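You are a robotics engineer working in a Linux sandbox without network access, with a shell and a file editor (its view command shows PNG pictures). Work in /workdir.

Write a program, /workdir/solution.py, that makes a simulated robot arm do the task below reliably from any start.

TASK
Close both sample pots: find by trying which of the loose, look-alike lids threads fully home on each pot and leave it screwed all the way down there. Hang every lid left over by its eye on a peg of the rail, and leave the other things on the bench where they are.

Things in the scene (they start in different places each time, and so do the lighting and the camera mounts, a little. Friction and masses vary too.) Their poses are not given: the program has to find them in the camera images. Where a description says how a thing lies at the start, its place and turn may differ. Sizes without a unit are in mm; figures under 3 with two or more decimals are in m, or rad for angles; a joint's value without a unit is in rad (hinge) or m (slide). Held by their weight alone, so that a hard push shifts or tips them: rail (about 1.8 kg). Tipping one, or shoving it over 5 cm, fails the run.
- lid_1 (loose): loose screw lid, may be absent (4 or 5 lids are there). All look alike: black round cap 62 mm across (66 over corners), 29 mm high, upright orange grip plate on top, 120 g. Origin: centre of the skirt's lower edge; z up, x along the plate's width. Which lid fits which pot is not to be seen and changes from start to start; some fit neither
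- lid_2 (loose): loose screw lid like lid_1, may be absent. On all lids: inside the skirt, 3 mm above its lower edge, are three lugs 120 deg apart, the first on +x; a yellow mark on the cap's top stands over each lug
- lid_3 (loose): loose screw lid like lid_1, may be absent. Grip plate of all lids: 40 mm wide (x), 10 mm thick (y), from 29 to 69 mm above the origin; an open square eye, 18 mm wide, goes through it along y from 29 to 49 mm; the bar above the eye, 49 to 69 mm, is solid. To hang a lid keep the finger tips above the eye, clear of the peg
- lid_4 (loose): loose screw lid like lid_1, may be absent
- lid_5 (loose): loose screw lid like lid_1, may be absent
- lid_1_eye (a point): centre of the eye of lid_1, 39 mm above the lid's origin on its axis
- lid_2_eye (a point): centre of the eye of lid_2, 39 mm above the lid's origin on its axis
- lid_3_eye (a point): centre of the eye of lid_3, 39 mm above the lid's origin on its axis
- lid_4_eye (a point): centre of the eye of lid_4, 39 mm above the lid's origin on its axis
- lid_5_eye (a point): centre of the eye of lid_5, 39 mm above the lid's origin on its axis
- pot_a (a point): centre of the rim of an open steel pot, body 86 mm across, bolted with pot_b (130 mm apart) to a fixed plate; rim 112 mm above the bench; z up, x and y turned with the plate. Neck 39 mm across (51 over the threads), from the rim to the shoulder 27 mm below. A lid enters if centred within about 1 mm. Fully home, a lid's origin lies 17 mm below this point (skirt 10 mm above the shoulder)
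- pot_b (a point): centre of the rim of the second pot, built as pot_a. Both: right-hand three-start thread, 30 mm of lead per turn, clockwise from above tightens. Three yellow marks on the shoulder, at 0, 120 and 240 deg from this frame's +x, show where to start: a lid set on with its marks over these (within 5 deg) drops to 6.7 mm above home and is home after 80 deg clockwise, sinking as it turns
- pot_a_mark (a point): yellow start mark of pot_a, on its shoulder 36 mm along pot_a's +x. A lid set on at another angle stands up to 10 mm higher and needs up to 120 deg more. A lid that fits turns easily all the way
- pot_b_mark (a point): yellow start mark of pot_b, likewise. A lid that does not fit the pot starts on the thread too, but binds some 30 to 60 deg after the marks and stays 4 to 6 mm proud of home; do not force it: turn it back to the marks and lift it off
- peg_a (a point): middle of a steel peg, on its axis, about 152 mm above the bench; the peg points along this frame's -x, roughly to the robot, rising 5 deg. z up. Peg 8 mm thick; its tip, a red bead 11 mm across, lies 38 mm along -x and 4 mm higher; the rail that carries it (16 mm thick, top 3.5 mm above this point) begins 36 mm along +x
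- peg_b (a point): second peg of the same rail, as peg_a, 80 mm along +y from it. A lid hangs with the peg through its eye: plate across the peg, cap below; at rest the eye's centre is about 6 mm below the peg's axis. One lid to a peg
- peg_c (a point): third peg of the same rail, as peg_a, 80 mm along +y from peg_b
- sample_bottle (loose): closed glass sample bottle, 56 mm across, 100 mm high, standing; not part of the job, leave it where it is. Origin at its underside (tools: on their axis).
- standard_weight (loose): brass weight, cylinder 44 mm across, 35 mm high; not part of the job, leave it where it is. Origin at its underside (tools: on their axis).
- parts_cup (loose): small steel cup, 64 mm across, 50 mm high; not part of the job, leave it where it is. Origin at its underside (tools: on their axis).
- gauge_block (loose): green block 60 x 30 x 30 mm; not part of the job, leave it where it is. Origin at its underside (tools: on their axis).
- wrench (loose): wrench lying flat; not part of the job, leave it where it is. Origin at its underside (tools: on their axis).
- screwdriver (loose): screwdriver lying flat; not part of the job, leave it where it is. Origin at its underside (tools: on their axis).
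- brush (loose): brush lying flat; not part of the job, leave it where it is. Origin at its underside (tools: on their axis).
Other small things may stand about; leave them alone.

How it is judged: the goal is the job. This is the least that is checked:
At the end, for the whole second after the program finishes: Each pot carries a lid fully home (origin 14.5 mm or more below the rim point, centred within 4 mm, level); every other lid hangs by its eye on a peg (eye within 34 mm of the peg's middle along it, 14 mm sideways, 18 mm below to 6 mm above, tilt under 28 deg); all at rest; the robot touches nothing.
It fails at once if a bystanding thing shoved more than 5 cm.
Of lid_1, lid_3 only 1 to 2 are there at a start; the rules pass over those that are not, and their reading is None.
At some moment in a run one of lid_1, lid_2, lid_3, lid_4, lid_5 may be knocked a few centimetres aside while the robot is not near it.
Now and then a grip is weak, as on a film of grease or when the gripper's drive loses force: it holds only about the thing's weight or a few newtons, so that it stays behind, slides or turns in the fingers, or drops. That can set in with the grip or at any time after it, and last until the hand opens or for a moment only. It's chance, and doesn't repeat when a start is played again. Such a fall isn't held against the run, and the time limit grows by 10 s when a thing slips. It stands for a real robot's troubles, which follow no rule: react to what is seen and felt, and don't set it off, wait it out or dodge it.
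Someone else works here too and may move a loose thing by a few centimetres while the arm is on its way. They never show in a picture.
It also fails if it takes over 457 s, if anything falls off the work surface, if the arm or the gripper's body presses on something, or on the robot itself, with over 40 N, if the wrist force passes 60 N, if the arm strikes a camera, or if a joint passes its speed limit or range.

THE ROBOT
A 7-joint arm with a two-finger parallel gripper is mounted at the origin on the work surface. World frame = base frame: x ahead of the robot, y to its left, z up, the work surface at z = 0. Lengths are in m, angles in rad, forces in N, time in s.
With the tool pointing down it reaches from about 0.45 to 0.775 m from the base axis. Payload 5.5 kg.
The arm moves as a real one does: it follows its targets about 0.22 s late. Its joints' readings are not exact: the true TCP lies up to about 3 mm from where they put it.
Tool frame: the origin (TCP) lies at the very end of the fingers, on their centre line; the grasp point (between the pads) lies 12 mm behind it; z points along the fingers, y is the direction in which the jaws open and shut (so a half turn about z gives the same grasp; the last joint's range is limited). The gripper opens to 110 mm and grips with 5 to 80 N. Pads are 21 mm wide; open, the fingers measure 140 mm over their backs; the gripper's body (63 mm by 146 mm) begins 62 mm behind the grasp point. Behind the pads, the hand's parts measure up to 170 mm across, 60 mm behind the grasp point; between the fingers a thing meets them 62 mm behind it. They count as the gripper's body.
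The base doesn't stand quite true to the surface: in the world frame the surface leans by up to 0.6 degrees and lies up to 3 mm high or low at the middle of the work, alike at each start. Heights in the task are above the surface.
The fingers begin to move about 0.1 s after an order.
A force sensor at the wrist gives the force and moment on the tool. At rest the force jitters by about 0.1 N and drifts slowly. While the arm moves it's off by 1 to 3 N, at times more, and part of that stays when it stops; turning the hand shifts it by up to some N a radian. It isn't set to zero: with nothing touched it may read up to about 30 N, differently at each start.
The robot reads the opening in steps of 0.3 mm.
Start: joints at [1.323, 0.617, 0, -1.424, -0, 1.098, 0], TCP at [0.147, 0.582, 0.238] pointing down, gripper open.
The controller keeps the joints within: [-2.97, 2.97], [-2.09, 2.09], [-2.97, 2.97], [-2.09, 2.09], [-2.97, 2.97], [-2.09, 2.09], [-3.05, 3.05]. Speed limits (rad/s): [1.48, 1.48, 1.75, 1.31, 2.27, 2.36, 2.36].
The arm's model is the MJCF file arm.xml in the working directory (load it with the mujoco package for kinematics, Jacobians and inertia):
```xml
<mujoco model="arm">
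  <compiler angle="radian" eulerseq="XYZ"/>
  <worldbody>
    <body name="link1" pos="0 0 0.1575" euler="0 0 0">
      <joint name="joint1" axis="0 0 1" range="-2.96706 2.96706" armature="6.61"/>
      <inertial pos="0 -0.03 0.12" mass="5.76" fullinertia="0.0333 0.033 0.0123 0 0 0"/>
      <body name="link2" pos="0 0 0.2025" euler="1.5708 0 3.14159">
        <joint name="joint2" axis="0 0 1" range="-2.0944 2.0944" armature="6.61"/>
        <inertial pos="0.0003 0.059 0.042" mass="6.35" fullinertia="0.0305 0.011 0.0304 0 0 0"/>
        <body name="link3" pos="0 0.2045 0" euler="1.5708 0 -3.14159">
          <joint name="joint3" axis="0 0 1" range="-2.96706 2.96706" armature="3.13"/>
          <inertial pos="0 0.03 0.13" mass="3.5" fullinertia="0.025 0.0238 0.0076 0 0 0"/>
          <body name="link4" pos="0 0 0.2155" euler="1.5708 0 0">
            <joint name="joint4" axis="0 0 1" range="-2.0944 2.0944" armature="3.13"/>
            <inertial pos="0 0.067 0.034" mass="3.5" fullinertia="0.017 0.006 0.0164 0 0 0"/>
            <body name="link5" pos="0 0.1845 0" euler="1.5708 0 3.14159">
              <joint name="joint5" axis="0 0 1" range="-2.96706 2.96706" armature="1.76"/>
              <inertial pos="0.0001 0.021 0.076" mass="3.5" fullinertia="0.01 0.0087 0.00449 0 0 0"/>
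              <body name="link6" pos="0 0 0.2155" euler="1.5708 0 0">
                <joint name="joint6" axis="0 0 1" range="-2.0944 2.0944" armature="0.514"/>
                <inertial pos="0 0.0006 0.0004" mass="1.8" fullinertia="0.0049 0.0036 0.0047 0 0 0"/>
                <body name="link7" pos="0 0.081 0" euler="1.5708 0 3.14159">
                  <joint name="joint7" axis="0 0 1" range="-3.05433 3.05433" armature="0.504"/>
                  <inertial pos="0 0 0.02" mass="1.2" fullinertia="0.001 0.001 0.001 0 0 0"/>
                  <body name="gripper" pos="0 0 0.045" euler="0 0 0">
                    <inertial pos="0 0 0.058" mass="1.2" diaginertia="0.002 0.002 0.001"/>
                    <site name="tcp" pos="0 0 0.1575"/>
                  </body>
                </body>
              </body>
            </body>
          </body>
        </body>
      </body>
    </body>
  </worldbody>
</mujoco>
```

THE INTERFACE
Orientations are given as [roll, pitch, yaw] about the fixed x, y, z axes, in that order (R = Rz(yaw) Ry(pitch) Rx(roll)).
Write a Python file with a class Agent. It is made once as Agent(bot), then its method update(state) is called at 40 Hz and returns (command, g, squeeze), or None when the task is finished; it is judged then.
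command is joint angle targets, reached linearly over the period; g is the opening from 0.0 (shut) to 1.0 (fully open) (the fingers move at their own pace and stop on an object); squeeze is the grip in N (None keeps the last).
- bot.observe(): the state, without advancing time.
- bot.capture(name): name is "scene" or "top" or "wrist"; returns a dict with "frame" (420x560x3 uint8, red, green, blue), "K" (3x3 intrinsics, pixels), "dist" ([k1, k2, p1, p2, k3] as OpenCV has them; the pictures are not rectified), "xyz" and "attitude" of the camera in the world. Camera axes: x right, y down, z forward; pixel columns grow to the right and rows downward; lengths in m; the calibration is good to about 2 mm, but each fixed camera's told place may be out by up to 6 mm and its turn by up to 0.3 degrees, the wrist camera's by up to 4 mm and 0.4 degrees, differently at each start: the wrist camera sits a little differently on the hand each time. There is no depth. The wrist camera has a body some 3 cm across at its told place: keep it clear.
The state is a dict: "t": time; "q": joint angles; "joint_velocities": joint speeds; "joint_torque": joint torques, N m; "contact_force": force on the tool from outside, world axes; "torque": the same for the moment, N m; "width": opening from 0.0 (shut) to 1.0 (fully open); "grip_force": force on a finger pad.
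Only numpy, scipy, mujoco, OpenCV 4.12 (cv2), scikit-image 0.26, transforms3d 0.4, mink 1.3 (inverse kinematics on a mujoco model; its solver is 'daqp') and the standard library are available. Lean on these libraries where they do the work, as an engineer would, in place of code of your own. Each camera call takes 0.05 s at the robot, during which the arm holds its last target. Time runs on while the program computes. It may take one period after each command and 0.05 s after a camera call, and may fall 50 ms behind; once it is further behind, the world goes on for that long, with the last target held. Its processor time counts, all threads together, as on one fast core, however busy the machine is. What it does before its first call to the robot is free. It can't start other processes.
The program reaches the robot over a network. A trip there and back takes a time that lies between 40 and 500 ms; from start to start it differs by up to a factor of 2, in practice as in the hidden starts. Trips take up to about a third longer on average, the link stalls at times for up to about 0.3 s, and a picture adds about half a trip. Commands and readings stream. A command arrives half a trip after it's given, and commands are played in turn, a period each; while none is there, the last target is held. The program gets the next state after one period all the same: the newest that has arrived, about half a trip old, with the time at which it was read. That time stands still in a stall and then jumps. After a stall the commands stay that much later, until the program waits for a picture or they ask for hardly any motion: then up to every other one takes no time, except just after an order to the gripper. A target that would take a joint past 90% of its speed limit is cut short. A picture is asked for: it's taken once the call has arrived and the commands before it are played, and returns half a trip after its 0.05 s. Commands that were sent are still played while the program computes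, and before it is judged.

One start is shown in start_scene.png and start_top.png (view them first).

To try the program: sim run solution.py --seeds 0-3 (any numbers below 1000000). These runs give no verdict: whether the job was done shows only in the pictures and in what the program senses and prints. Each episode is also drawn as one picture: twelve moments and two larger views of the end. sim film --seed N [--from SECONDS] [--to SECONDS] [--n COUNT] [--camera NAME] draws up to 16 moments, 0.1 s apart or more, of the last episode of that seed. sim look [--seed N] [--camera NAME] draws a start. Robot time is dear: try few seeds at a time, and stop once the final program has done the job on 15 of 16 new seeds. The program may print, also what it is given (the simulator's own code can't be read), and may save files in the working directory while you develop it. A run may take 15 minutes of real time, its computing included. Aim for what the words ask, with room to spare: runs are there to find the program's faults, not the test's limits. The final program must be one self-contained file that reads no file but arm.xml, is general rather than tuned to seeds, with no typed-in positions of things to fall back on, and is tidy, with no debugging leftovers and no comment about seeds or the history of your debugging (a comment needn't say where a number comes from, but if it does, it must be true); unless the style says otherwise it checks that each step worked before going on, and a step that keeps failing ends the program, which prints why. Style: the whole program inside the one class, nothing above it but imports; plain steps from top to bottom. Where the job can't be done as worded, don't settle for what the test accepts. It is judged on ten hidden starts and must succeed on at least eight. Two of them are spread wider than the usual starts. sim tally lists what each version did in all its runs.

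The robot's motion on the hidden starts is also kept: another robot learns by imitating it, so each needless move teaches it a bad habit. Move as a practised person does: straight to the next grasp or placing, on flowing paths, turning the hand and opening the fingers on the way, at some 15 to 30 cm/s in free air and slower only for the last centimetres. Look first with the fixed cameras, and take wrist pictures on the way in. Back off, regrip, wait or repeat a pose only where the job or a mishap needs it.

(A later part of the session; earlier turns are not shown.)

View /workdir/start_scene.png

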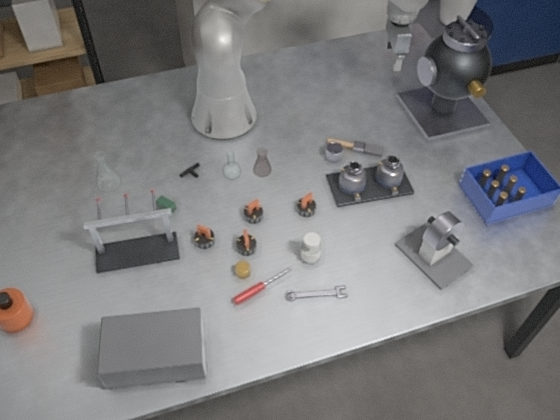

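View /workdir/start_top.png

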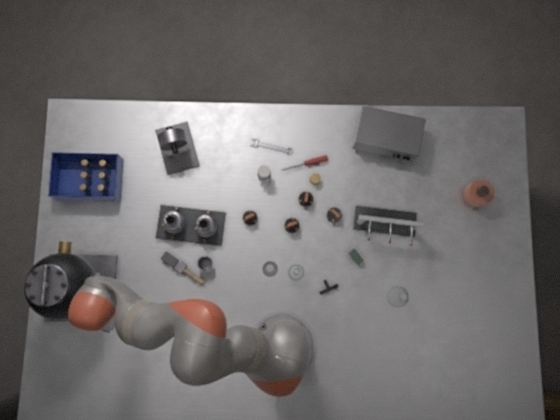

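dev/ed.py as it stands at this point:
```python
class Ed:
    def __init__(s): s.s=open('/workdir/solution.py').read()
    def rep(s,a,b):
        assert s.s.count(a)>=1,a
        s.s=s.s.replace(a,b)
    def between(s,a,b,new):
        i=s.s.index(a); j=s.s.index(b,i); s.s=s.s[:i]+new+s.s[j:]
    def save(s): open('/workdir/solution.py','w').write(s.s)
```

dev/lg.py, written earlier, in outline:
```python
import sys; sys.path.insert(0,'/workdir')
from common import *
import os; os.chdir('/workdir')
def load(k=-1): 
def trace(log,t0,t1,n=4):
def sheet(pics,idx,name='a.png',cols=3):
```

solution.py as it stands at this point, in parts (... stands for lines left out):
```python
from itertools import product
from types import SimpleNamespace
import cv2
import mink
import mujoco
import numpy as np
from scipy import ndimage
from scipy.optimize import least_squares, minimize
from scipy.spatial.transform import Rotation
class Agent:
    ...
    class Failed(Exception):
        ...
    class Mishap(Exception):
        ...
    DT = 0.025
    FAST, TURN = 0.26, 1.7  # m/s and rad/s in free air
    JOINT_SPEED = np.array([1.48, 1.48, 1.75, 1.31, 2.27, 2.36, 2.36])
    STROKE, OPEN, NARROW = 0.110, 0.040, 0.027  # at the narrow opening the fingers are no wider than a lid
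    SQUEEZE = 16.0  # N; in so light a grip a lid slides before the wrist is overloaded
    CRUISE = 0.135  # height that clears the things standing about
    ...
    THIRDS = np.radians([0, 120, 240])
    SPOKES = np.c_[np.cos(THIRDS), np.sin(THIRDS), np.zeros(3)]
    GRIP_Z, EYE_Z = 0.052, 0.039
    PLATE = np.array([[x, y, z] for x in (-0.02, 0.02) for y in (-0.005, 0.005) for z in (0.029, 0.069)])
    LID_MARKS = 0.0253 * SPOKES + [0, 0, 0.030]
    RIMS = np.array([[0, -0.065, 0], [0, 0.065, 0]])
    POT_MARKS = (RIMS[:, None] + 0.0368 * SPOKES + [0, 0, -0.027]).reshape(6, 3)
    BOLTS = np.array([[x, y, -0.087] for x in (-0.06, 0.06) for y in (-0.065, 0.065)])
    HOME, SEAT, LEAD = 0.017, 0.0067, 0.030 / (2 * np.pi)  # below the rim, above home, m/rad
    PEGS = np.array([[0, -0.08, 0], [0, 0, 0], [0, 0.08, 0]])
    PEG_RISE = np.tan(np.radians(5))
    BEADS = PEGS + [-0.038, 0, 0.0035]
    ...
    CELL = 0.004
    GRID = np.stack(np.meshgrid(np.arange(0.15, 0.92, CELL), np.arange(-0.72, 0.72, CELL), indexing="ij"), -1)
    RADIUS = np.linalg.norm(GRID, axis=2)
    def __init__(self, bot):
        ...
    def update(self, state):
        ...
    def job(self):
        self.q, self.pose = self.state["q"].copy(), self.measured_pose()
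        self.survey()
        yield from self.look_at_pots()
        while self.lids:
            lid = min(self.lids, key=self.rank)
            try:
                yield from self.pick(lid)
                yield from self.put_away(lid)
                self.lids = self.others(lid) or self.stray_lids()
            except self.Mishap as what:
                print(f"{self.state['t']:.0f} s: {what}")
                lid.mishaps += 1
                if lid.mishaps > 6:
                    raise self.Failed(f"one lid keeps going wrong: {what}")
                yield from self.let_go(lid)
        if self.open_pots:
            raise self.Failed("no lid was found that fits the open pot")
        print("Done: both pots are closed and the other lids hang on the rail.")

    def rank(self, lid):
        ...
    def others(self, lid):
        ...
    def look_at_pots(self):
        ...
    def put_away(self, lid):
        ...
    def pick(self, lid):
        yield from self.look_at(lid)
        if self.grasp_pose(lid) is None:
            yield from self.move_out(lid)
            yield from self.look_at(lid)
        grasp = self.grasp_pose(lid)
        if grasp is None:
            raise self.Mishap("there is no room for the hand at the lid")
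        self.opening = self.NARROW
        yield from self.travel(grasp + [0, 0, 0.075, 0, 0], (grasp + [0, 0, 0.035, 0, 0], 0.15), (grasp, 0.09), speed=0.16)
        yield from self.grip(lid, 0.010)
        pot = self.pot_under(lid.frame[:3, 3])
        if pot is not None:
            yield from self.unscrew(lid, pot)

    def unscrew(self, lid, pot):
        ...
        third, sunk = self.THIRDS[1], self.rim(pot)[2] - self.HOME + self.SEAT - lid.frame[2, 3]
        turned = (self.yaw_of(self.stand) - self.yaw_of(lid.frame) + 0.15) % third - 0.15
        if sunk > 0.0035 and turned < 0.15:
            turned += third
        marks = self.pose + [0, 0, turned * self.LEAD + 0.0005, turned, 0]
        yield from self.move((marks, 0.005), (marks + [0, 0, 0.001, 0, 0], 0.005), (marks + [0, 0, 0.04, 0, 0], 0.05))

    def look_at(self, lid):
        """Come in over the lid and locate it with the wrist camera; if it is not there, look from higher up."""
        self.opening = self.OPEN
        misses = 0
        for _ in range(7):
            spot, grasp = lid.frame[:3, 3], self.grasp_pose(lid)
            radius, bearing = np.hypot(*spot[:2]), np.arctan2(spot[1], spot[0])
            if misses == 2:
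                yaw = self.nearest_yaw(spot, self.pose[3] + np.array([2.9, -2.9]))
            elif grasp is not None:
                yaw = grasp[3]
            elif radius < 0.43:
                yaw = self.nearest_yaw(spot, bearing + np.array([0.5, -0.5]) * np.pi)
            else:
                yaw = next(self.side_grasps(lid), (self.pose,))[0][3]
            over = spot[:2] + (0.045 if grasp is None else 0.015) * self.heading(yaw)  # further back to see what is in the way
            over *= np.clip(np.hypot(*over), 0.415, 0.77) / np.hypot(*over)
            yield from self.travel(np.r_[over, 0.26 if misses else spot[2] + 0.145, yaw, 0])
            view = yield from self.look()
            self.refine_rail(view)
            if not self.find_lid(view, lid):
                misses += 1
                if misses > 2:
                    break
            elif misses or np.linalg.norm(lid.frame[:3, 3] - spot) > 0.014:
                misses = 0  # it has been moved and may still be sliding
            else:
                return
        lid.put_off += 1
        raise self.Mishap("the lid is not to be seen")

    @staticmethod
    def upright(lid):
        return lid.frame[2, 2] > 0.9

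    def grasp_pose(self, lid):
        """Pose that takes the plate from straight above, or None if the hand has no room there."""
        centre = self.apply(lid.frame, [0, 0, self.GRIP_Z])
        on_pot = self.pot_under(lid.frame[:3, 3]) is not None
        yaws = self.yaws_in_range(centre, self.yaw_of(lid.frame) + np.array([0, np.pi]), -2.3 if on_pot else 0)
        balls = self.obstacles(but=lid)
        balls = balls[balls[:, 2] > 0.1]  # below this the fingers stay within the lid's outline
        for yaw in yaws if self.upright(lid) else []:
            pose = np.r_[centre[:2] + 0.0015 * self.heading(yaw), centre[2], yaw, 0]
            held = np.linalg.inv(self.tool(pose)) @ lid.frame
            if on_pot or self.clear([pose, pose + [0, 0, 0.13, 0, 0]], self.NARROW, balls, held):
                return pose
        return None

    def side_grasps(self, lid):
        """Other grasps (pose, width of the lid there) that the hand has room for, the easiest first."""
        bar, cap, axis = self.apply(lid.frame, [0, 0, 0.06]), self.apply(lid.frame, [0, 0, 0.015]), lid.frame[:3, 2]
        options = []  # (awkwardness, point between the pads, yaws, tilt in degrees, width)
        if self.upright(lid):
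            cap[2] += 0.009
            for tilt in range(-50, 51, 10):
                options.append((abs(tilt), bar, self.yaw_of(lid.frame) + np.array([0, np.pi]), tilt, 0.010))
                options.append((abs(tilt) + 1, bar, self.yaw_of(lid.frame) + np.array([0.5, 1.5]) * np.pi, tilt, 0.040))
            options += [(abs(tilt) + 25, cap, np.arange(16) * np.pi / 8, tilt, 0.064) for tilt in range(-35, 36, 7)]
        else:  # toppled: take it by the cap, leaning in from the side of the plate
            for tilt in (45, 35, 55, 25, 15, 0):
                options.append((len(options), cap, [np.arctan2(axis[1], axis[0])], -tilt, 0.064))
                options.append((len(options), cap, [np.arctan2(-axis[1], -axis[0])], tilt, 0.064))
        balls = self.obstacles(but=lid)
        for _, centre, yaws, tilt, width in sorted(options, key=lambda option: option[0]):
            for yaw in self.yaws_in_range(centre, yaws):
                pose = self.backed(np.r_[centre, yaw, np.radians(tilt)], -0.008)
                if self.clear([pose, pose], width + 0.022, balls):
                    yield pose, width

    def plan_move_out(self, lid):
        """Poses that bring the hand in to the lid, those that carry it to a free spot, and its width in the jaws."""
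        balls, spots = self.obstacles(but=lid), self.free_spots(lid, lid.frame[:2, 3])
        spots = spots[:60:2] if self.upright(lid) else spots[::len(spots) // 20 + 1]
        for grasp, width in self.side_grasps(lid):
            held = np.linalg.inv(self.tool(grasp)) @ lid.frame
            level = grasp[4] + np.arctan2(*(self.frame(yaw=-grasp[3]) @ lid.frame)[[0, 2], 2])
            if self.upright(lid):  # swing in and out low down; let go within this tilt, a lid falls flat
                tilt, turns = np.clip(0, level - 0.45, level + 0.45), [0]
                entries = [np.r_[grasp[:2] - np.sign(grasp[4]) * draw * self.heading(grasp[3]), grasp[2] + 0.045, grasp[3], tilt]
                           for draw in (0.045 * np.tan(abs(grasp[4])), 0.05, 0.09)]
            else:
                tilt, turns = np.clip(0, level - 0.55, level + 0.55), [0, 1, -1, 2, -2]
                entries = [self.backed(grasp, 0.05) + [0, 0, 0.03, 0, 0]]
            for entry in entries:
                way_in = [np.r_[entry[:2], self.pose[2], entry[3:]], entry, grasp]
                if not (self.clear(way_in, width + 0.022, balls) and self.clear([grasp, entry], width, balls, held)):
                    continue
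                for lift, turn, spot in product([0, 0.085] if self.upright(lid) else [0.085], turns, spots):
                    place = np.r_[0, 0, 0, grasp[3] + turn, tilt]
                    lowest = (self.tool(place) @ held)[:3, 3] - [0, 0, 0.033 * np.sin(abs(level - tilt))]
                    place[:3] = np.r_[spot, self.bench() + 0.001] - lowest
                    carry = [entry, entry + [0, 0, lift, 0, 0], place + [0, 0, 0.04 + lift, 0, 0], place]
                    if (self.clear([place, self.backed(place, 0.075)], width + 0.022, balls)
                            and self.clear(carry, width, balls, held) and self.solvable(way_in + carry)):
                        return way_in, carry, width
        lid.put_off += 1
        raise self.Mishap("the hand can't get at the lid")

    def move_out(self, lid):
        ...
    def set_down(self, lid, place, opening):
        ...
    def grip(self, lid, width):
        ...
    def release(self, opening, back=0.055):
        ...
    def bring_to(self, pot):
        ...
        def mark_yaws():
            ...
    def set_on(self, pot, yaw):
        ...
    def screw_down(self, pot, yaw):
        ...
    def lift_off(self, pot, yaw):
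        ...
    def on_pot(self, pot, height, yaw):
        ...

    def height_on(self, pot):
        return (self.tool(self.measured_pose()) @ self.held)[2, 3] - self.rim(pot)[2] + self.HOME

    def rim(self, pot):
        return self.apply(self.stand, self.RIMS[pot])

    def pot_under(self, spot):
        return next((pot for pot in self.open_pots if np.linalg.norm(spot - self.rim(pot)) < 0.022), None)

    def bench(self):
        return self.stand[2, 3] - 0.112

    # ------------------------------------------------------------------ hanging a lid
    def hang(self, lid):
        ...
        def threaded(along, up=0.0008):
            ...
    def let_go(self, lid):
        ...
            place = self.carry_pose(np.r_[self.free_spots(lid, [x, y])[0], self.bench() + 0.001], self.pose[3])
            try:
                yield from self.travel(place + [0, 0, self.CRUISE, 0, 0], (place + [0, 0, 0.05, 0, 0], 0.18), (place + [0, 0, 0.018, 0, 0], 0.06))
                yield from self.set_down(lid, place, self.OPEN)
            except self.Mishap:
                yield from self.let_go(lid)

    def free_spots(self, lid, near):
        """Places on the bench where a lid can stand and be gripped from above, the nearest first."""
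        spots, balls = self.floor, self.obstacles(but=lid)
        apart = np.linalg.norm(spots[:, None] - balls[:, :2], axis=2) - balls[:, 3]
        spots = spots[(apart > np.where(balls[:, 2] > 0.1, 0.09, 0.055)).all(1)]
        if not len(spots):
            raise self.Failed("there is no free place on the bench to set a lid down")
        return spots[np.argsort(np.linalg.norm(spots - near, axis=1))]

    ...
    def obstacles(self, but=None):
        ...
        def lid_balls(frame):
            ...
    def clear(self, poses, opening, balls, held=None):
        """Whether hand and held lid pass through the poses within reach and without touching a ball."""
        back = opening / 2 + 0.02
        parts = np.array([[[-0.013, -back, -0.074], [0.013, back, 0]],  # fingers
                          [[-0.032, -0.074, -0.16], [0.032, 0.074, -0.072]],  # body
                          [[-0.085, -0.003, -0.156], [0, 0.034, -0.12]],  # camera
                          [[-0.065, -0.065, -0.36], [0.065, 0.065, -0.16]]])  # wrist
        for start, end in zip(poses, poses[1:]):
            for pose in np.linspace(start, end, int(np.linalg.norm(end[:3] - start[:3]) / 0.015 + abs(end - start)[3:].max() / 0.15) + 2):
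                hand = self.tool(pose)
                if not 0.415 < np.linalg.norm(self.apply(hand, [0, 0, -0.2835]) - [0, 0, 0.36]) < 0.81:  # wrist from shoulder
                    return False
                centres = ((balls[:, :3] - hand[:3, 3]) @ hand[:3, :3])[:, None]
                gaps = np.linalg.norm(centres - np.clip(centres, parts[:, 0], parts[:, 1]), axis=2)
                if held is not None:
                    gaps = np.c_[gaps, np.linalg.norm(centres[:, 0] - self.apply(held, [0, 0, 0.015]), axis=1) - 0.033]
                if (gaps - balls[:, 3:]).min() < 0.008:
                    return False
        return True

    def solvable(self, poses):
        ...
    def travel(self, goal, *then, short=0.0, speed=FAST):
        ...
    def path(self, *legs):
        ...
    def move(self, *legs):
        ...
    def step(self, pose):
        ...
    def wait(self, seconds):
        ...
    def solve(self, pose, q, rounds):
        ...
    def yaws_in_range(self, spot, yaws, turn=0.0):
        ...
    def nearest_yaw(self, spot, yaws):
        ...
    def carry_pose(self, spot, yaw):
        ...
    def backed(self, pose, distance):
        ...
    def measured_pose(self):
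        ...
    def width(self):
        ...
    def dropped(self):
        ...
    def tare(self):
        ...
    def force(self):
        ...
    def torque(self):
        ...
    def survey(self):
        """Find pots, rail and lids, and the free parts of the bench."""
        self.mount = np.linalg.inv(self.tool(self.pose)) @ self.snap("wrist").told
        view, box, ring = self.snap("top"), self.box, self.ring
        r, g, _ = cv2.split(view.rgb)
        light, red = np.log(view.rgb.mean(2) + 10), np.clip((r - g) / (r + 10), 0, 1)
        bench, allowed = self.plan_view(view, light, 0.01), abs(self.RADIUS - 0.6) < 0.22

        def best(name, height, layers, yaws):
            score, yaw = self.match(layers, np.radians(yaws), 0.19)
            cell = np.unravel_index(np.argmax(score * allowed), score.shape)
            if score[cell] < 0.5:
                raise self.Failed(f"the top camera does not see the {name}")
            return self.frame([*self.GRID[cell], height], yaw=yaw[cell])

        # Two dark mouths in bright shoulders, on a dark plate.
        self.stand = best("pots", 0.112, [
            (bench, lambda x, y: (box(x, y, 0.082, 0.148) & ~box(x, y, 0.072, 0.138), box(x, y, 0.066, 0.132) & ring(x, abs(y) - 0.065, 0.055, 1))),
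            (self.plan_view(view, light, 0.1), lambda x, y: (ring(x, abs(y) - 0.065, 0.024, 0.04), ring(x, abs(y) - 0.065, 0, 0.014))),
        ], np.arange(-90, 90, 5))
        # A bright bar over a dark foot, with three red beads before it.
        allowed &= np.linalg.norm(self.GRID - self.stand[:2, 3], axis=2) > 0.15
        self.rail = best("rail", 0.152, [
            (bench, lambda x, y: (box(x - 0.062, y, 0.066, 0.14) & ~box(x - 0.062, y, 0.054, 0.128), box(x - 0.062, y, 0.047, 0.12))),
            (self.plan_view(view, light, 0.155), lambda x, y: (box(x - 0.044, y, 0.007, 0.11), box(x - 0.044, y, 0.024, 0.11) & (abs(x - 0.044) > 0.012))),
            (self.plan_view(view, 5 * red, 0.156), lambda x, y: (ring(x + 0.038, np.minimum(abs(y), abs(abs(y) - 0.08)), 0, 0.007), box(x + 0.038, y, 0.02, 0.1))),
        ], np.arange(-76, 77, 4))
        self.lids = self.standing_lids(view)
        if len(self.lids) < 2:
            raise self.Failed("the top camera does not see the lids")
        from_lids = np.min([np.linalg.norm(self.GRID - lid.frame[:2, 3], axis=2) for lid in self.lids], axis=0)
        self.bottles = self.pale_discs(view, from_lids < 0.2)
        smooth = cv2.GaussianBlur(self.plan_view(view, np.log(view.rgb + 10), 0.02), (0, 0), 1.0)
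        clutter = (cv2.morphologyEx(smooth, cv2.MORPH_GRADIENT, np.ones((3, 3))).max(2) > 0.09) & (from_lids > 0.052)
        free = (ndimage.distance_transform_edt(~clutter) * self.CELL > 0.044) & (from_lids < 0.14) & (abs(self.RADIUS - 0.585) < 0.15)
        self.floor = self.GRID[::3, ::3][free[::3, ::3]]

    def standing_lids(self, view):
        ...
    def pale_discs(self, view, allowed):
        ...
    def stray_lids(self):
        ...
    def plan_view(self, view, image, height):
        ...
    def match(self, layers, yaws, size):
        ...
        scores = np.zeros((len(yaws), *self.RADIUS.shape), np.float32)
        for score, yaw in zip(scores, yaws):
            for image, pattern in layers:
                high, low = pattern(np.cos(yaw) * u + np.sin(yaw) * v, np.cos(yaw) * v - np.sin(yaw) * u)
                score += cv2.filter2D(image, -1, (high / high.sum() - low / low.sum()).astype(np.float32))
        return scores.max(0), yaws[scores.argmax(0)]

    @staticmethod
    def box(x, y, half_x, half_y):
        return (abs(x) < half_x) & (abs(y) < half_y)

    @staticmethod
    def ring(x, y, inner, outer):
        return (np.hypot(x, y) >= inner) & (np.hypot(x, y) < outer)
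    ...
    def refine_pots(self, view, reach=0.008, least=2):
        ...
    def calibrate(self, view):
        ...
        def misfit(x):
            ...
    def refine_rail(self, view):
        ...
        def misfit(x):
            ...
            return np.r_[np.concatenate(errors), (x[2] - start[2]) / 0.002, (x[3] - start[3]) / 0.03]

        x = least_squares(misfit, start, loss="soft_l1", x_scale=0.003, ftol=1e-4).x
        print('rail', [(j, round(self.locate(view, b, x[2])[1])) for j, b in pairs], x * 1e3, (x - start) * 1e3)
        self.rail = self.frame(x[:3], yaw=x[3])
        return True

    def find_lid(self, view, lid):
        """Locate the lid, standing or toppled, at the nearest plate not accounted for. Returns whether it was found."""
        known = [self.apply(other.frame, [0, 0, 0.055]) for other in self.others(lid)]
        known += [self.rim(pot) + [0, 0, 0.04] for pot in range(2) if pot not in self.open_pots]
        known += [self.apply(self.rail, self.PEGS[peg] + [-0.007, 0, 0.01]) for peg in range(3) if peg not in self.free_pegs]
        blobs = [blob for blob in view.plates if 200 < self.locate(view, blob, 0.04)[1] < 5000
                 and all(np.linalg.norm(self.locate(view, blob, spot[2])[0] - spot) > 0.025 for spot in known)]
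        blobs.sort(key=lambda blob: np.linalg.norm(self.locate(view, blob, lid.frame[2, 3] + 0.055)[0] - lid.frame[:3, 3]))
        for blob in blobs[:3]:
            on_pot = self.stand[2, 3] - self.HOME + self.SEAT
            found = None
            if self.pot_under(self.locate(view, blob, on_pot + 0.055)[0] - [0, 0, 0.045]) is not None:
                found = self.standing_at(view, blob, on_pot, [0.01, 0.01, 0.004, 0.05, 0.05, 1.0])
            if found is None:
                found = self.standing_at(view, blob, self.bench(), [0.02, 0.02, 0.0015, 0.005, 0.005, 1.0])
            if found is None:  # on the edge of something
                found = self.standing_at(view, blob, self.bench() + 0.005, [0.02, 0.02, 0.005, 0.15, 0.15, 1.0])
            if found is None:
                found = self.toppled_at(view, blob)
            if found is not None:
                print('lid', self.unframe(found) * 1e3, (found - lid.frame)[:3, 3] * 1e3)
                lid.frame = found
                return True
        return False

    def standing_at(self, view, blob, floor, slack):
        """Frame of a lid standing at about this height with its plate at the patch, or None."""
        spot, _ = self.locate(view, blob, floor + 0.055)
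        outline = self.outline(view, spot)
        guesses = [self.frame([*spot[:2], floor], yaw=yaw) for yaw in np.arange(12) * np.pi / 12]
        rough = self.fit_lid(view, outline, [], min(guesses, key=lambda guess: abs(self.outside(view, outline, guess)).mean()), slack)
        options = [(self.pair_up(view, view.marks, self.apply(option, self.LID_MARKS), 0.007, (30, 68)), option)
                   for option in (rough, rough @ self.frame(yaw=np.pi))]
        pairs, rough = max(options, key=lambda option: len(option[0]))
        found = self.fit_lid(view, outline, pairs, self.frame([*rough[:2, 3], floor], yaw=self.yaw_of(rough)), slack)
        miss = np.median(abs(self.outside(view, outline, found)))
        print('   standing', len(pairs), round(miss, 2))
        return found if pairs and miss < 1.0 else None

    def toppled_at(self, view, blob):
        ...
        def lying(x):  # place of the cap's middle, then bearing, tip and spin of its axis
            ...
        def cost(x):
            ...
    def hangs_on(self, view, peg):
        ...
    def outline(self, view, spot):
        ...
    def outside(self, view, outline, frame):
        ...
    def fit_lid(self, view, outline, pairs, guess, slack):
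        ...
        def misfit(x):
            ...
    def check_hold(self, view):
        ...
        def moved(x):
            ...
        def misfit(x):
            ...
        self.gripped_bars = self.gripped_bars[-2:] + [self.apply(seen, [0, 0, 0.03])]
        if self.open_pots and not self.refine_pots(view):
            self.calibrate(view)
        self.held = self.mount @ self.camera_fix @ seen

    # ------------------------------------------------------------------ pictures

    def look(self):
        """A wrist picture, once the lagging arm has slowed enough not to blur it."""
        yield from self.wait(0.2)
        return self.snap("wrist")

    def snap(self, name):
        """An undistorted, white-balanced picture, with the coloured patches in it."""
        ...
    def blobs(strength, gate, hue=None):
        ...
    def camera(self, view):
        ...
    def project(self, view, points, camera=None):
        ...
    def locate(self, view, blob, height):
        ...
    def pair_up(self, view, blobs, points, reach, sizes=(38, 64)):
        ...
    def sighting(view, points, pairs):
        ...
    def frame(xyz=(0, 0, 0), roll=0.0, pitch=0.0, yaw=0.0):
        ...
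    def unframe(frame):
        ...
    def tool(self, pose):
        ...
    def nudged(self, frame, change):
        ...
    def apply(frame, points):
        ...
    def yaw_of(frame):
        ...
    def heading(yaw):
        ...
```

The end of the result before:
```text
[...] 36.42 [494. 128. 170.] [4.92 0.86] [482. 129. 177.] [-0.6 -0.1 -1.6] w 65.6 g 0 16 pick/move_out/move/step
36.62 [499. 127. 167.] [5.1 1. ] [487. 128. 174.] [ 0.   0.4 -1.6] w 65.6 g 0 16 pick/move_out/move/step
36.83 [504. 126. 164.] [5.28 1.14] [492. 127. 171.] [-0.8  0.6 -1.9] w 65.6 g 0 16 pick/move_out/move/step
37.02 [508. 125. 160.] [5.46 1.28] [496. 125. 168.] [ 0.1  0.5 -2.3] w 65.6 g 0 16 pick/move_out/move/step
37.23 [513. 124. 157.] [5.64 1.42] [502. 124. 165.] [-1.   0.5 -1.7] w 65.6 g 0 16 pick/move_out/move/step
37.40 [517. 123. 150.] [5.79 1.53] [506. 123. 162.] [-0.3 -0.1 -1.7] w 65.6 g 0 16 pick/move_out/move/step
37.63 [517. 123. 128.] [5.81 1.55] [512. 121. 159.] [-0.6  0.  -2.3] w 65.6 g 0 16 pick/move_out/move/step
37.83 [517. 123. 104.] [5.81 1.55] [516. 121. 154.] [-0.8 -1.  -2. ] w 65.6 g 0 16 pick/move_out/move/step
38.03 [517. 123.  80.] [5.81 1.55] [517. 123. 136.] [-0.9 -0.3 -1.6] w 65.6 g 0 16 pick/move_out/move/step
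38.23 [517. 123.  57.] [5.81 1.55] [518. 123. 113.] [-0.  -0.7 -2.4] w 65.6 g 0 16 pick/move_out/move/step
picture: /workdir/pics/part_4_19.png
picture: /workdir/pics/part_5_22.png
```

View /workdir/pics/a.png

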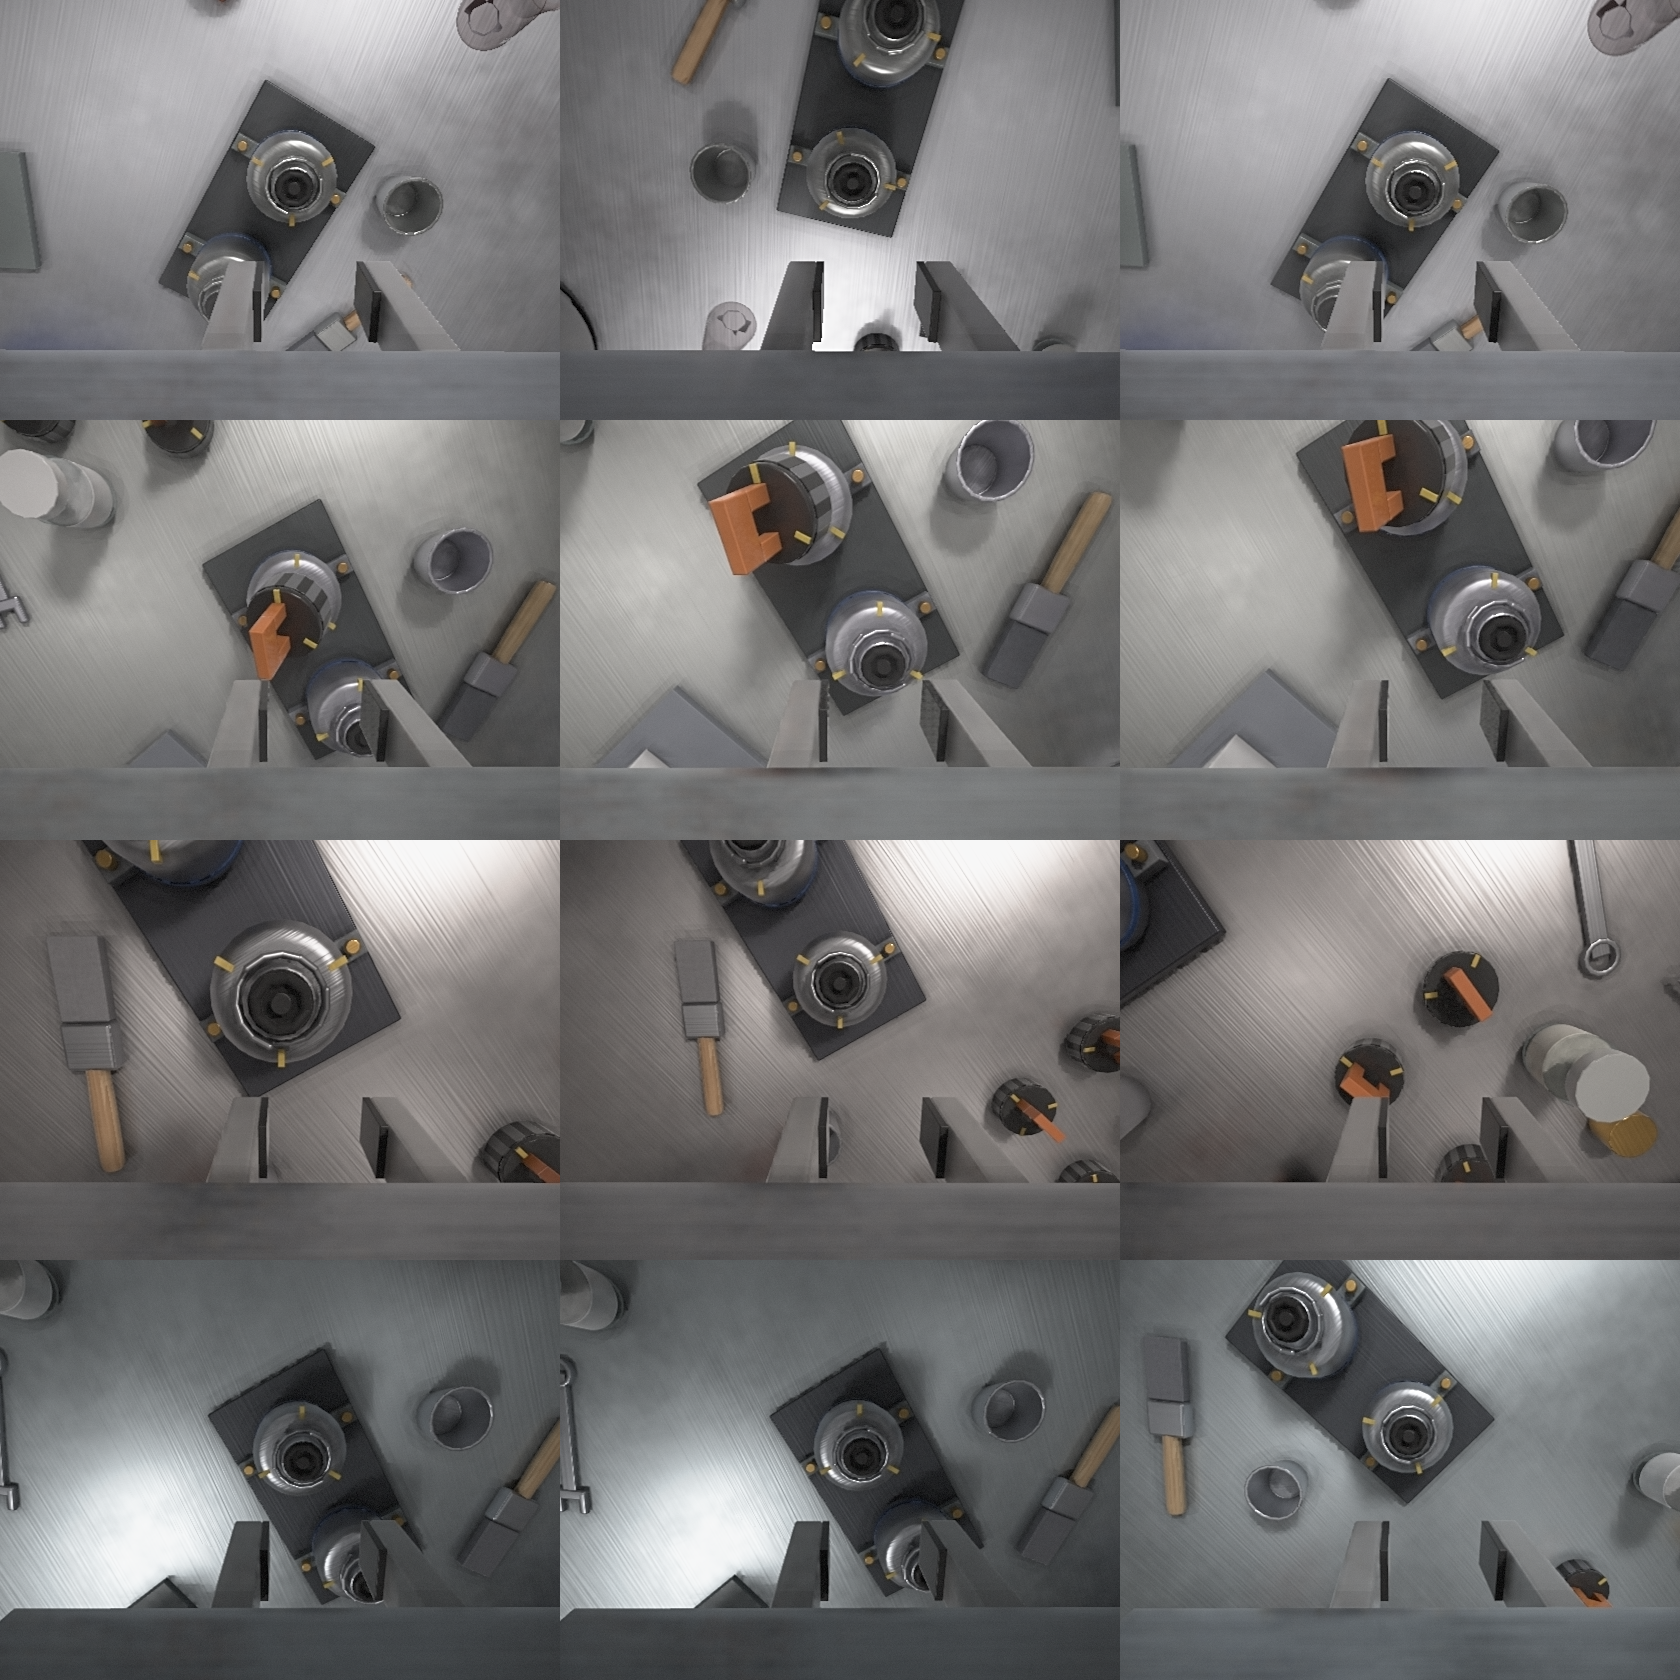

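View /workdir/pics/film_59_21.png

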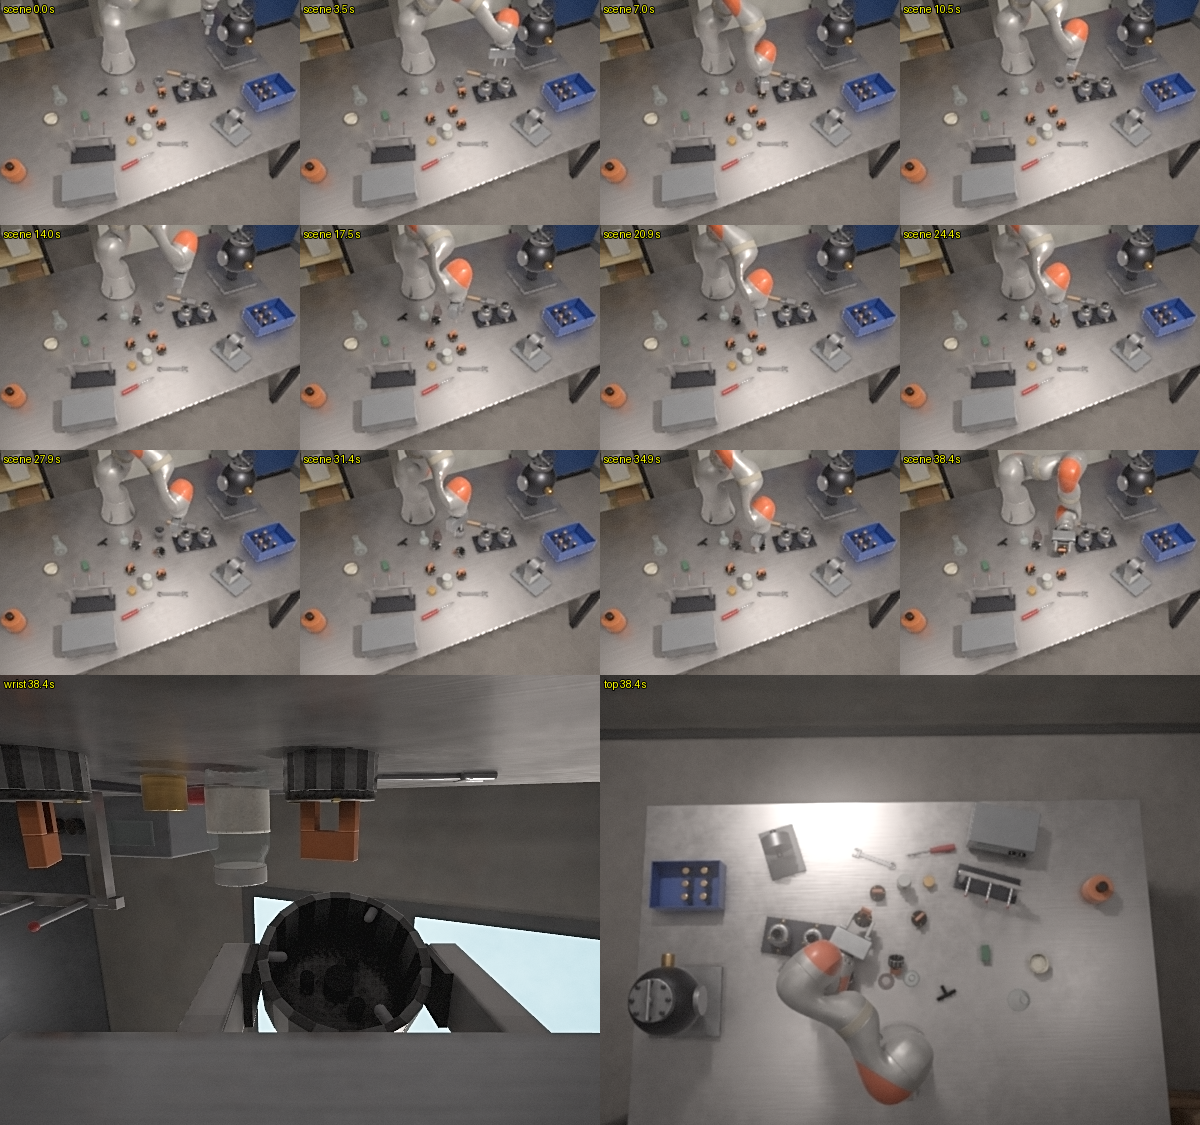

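```bash
cd /workdir/dev && cat > e7.py <<'E'
from ed import Ed
e=Ed()
e.between("    def look_at(self, lid):","    @staticmethod\n    def upright",'''    def look_at(self, lid):
        """Come in over the lid and locate it with the wrist camera; if it is not there, look from higher up."""
        self.opening = self.OPEN
        misses = 0
        for _ in range(8):
            spot = lid.frame[:3, 3]
            yield from self.travel(self.view_pose(lid, 0.26 if misses else spot[2] + 0.145))
            view = yield from self.look()
            self.refine_rail(view)
            if self.find_lid(view, lid):
                if not misses and np.linalg.norm(lid.frame[:3, 3] - spot) < 0.014:
                    return
                misses = 0  # it has moved and may still be sliding: come in over its new place
            else:
                misses += 1
                if misses == 2:
                    yield from self.search(lid)
                if misses == 3:
                    break
        raise self.Failed("a lid is not to be found")

    def view_pose(self, lid, height):
        """Pose over the lid, turned as the grasp will be."""
        spot, grasp = lid.frame[:3, 3], self.grasp_pose(lid)
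        if grasp is not None:
            yaw = grasp[3]
        elif np.hypot(*spot[:2]) < 0.43:
            yaw = self.nearest_yaw(spot, np.arctan2(spot[1], spot[0]) + np.array([0.5, -0.5]) * np.pi)
        else:
            yaw = next(self.side_grasps(lid), (self.pose,))[0][3]
        over = spot[:2] + (0.045 if grasp is None else 0.015) * self.heading(yaw)  # further back to see what is in the way
        over *= np.clip(np.hypot(*over), 0.415, 0.77) / np.hypot(*over)
        return np.r_[over, height, yaw, 0]

''')
e.rep("    def free_spots(self",'''    def search(self, lid):
        """Take the arm out of the top camera's view and see where the bench has turned darker or redder."""
        yield from self.travel(self.start)
        before, view = self.first_view, (yield from self.look("top"))
        darker = np.log((before.rgb + 10) / (view.rgb + 10))
        change = cv2.GaussianBlur(np.maximum(darker[..., 1], 2 * (darker[..., 2] - darker[..., 0])), (0, 0), 3)
        change = self.plan_view(view, change, 0.03) * (abs(self.RADIUS - 0.58) < 0.27)
        pixels = self.project(view, np.dstack([self.GRID, np.full_like(self.RADIUS, 0.03)]))
        for plate in self.project(view, self.known_plates(lid)):
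            change *= np.linalg.norm(pixels - plate, axis=2) > 14
        if change.max() < 0.15:
            raise self.Failed("a lid is not to be found")
        lid.frame = self.frame([*self.GRID[np.unravel_index(change.argmax(), change.shape)], self.bench()])
        lid.tried = []  # it may be another lid than the one that was lost

    def free_spots(self''')
e.rep('''    def look(self):
        """A wrist picture, once''','''    def look(self, name="wrist"):
        """A picture, once''')
e.rep('''        return self.snap("wrist")

    def snap''','''        return self.snap(name)

    def snap''')
e.rep("""        self.q, self.pose = self.state["q"].copy(), self.measured_pose()
""","""        self.q = self.state["q"].copy()
        self.pose = self.start = self.measured_pose()
""")
e.rep("""        view, box, ring = self.snap("top"), self.box, self.ring
""","""        view = self.first_view = self.snap("top")
        box, ring = self.box, self.ring
""")
e.between("    def find_lid(self","        blobs = [blob for blob in view.plates if 200",'''    def known_plates(self, lid):
        """Where the plates of the other lids are: on the bench, on pots and on pegs."""
        plates = [self.apply(other.frame, [0, 0, 0.055]) for other in self.others(lid)]
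        plates += [self.rim(pot) + [0, 0, 0.04] for pot in range(2) if pot not in self.open_pots]
        plates += [self.apply(self.rail, self.PEGS[peg] + [-0.007, 0, 0.01]) for peg in range(3) if peg not in self.free_pegs]
        return np.reshape(plates, (-1, 3))

    def find_lid(self, view, lid):
        """Locate the lid, standing or toppled, at the nearest plate not accounted for. Returns whether it was found."""
        known = self.known_plates(lid)
''')
e.between("            on_pot = self.stand[2, 3] - self.HOME + self.SEAT","            if found is not None:\n                print",'''            seated = self.stand[2, 3] - self.HOME + self.SEAT
            if self.pot_under(self.locate(view, blob, seated + 0.055)[0] - [0, 0, 0.045], 0.045) is not None:
                stances = [(seated, 0.004, 0.05), (seated + 0.008, 0.006, 0.4)]  # on the thread, or cocked on the rim
            else:
                stances = []
            stances += [(self.bench(), 0.0015, 0.005), (self.bench() + 0.005, 0.005, 0.15)]  # flat, or on the edge of something
            for stance in stances:
                found = self.standing_at(view, blob, *stance)
                if found is not None:
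                    break
            else:
                found = self.toppled_at(view, blob)
''')
e.rep('''    def standing_at(self, view, blob, floor, slack):
        """Frame of a lid standing at about this height with its plate at the patch, or None."""
''','''    def standing_at(self, view, blob, floor, rise, lean):
        """Frame of a lid with its plate at the patch, standing at this height give or take rise and lean; or None."""
        slack = [0.02, 0.02, rise, lean, lean, 1.0]
''')
e.rep("found = self.fit_lid(view, outline, pairs, self.frame([*rough[:2, 3], floor], yaw=self.yaw_of(rough)), slack)","found = self.fit_lid(view, outline, pairs, self.frame([*rough[:2, 3], floor], yaw=self.yaw_of(rough)), slack)")
e.rep('''    def pot_under(self, spot):
        return next((pot for pot in self.open_pots if np.linalg.norm(spot - self.rim(pot)) < 0.022), None)''','''    def pot_under(self, spot, within=0.022):
        return next((pot for pot in self.open_pots if np.linalg.norm(spot - self.rim(pot)) < within), None)''')
e.rep("for yaw in yaws if self.upright(lid) else []:","for yaw in yaws if on_pot or self.upright(lid) else []:")
e.rep("""        pot = self.pot_under(lid.frame[:3, 3])
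        if pot is not None:
            yield from self.unscrew(lid, pot)
""","""        # The jaws centre the plate and square it up.
        bar, normal = self.apply(self.held, [0, 0, self.GRIP_Z]) * [1, 0, 1], self.held[:3, 1]
        self.held[:3, :3] = Rotation.align_vectors([0, np.sign(normal[1]), 0], normal)[0].as_matrix() @ self.held[:3, :3]
        self.held[:3, 3] = bar - self.GRIP_Z * self.held[:3, 2]
        pot = self.pot_under(lid.frame[:3, 3])
        if pot is not None and lid.frame[2, 2] > 0.99:
            yield from self.unscrew(lid, pot)
""")
e.rep("        self.opening = self.NARROW\n","        self.opening = self.NARROW if lid.frame[2, 2] > 0.99 else self.OPEN\n")
e.rep("np.clip(0, level - 0.55, level + 0.55)","np.clip(0, level - 0.72, level + 0.72)")
e.rep("for tilt in (45, 35, 55, 25, 15, 0):","for tilt in (40, 48, 32, 55, 24, 12, 0):")
e.rep("""                centres = ((balls""","""                lowest = hand[2, 3] + (parts * hand[2, :3]).min(1).sum(1) - self.bench()
                if (lowest < [0.004, 0.035, 0.035, 0.06]).any():  # low things lie about
                    return False
                centres = ((balls""")
e.rep("within reach and without touching a ball","within reach, off the bench and touching no ball")
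e.save()
E
python e7.py; cat > j.py <<'E'
from lg import *
from solution import Agent
from types import SimpleNamespace as NS
def replay(k):
    l,p=load(k)
    class Bot:
        i=0
        def capture(s,n): s.i+=1; return p[s.i-1][1]
        def observe(s): return l[0]['st']
    b=Bot(); a=Agent(b); a.state=l[0]['st']; a.q=a.state['q']; a.pose=a.measured_pose(); a.survey()
    for _ in a.look_at_pots(): pass
    return a,b,p
if __name__=='__main__':
    a,b,p=replay('4b77'); lid=min(a.lids,key=a.rank); ims=[]
    for i in (5,6,7,8,9,10):
        b.i=i; a.camera_fix=p[i][6]; v=a.snap('wrist'); lid.frame=a.frame(a.rim(0)); print(i,a.find_lid(v,lid),a.pot_under(lid.frame[:3,3]),a.rim(0))
        im=np.clip(v.rgb,0,255).astype(np.uint8).copy()
        for q in a.project(v,a.apply(lid.frame,np.r_[a.PLATE,a.LID_MARKS])): cv2.circle(im,tuple(q.astype(int)),2,(0,255,0),-1)
        ims.append(im)
    save('a.png',np.vstack([np.hstack(ims[:3]),np.hstack(ims[3:])]))
E
python j.py
```

View /workdir/pics/a.png

```text
pots 4 [513.8 320.9 111.4   0.8   0.4  68.1   0.    0.1  -0.2   0.5   0.7   0.2] 0.33
   standing 0 1.04
   standing 0 1.01
   standing 0 2.98
   standing 0 0.89
   toppled [0.5046 0.3181 5.8142 2.5423 0.6395] 2333.2629517950954 [-1713, -1671, -2001, -1714]
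lid [ 497.0906  321.9546   67.1592 2754.5268  469.6589 1939.391 ] [-21.1215  65.9517 -44.2363]
5 True None [0.5182 0.256  0.1114]
   standing 1 5.15
   standing 1 2.07
   standing 0 5.42
   standing 0 1.11
   toppled [ 0.544   0.311   4.5051  2.2951 -0.1319] 3286.3745118647894 [-2303, -2287, -2290, -3478]
lid [  546.2793   321.9528    60.5112 -2994.0545   836.6873  1561.0778] [ 28.0672  65.9499 -50.8843]
6 True None [0.5182 0.256  0.1114]
   standing 1 3.93
   standing 1 3.24
   standing 0 1.52
   standing 0 1.26
   toppled [0.5484 0.3122 3.6537 2.7508 2.0305] 2030.5064214163597 [-957, -2273, -2234, -2126]
   standing 2 6.51
   standing 1 2.42
   standing 0 16.79
   standing 2 6.66
   toppled [0.5141 0.2557 5.7589 1.7614 1.1159] 5341.283589286616 [-5714, -5940, -5681, -5666]
lid [ 501.3345  263.0705   37.2669 1782.3331  446.0658 1138.9125] [-16.8776   7.0676 -74.1286]
7 True None [0.5182 0.256  0.1114]
   standing 0 0.87
   standing 0 0.85
   standing 0 4.15
   standing 0 1.18
   toppled [ 0.5331  0.3063  4.5787  1.3186 -0.2117] 2271.1628005141724 [-2401, -2927, -2895, -2919]
lid [  535.0473   320.7387    30.6906  -684.203   1243.0121 -2415.6476] [ 16.8352  64.7358 -80.7049]
8 True None [0.5182 0.256  0.1114]
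   standing 1 4.37
   standing 1 3.88
   standing 0 0.76
   standing 0 1.54
   toppled [0.5461 0.3127 4.6098 3.0707 0.197 ] 1778.7452660523759 [-340, -2349, -363, 148]
   standing 1 4.37
   standing 1 3.92
   standing 0 5.04
   standing 0 0.9
   toppled [0.5461 0.314  3.6406 2.6921 1.4193] 1714.3500388438013 [-974, -949, -2307, -2336]
   standing 2 9.54
   standing 2 10.22
   standing 2 1.77
   standing 2 3.94
   toppled [ 0.5228  0.257  -0.3352  1.0335  1.7378] 5896.357645404834 [-7887, -7832, -7899, -7938]
9 False 0 [0.5182 0.256  0.1114]
   standing 1 2.84
   standing 1 2.24
   standing 0 2.07
   standing 0 2.07
   toppled [0.547  0.3146 3.5848 2.7953 0.702 ] 3322.2958890403966 [-2780, -2772, -2771, -2824]
lid [ 551.5868  316.8051   70.6303 2912.6402  262.1769 -289.1072] [ 33.3747  60.8022 -40.7651]
10 True None [0.5182 0.256  0.1114]
```

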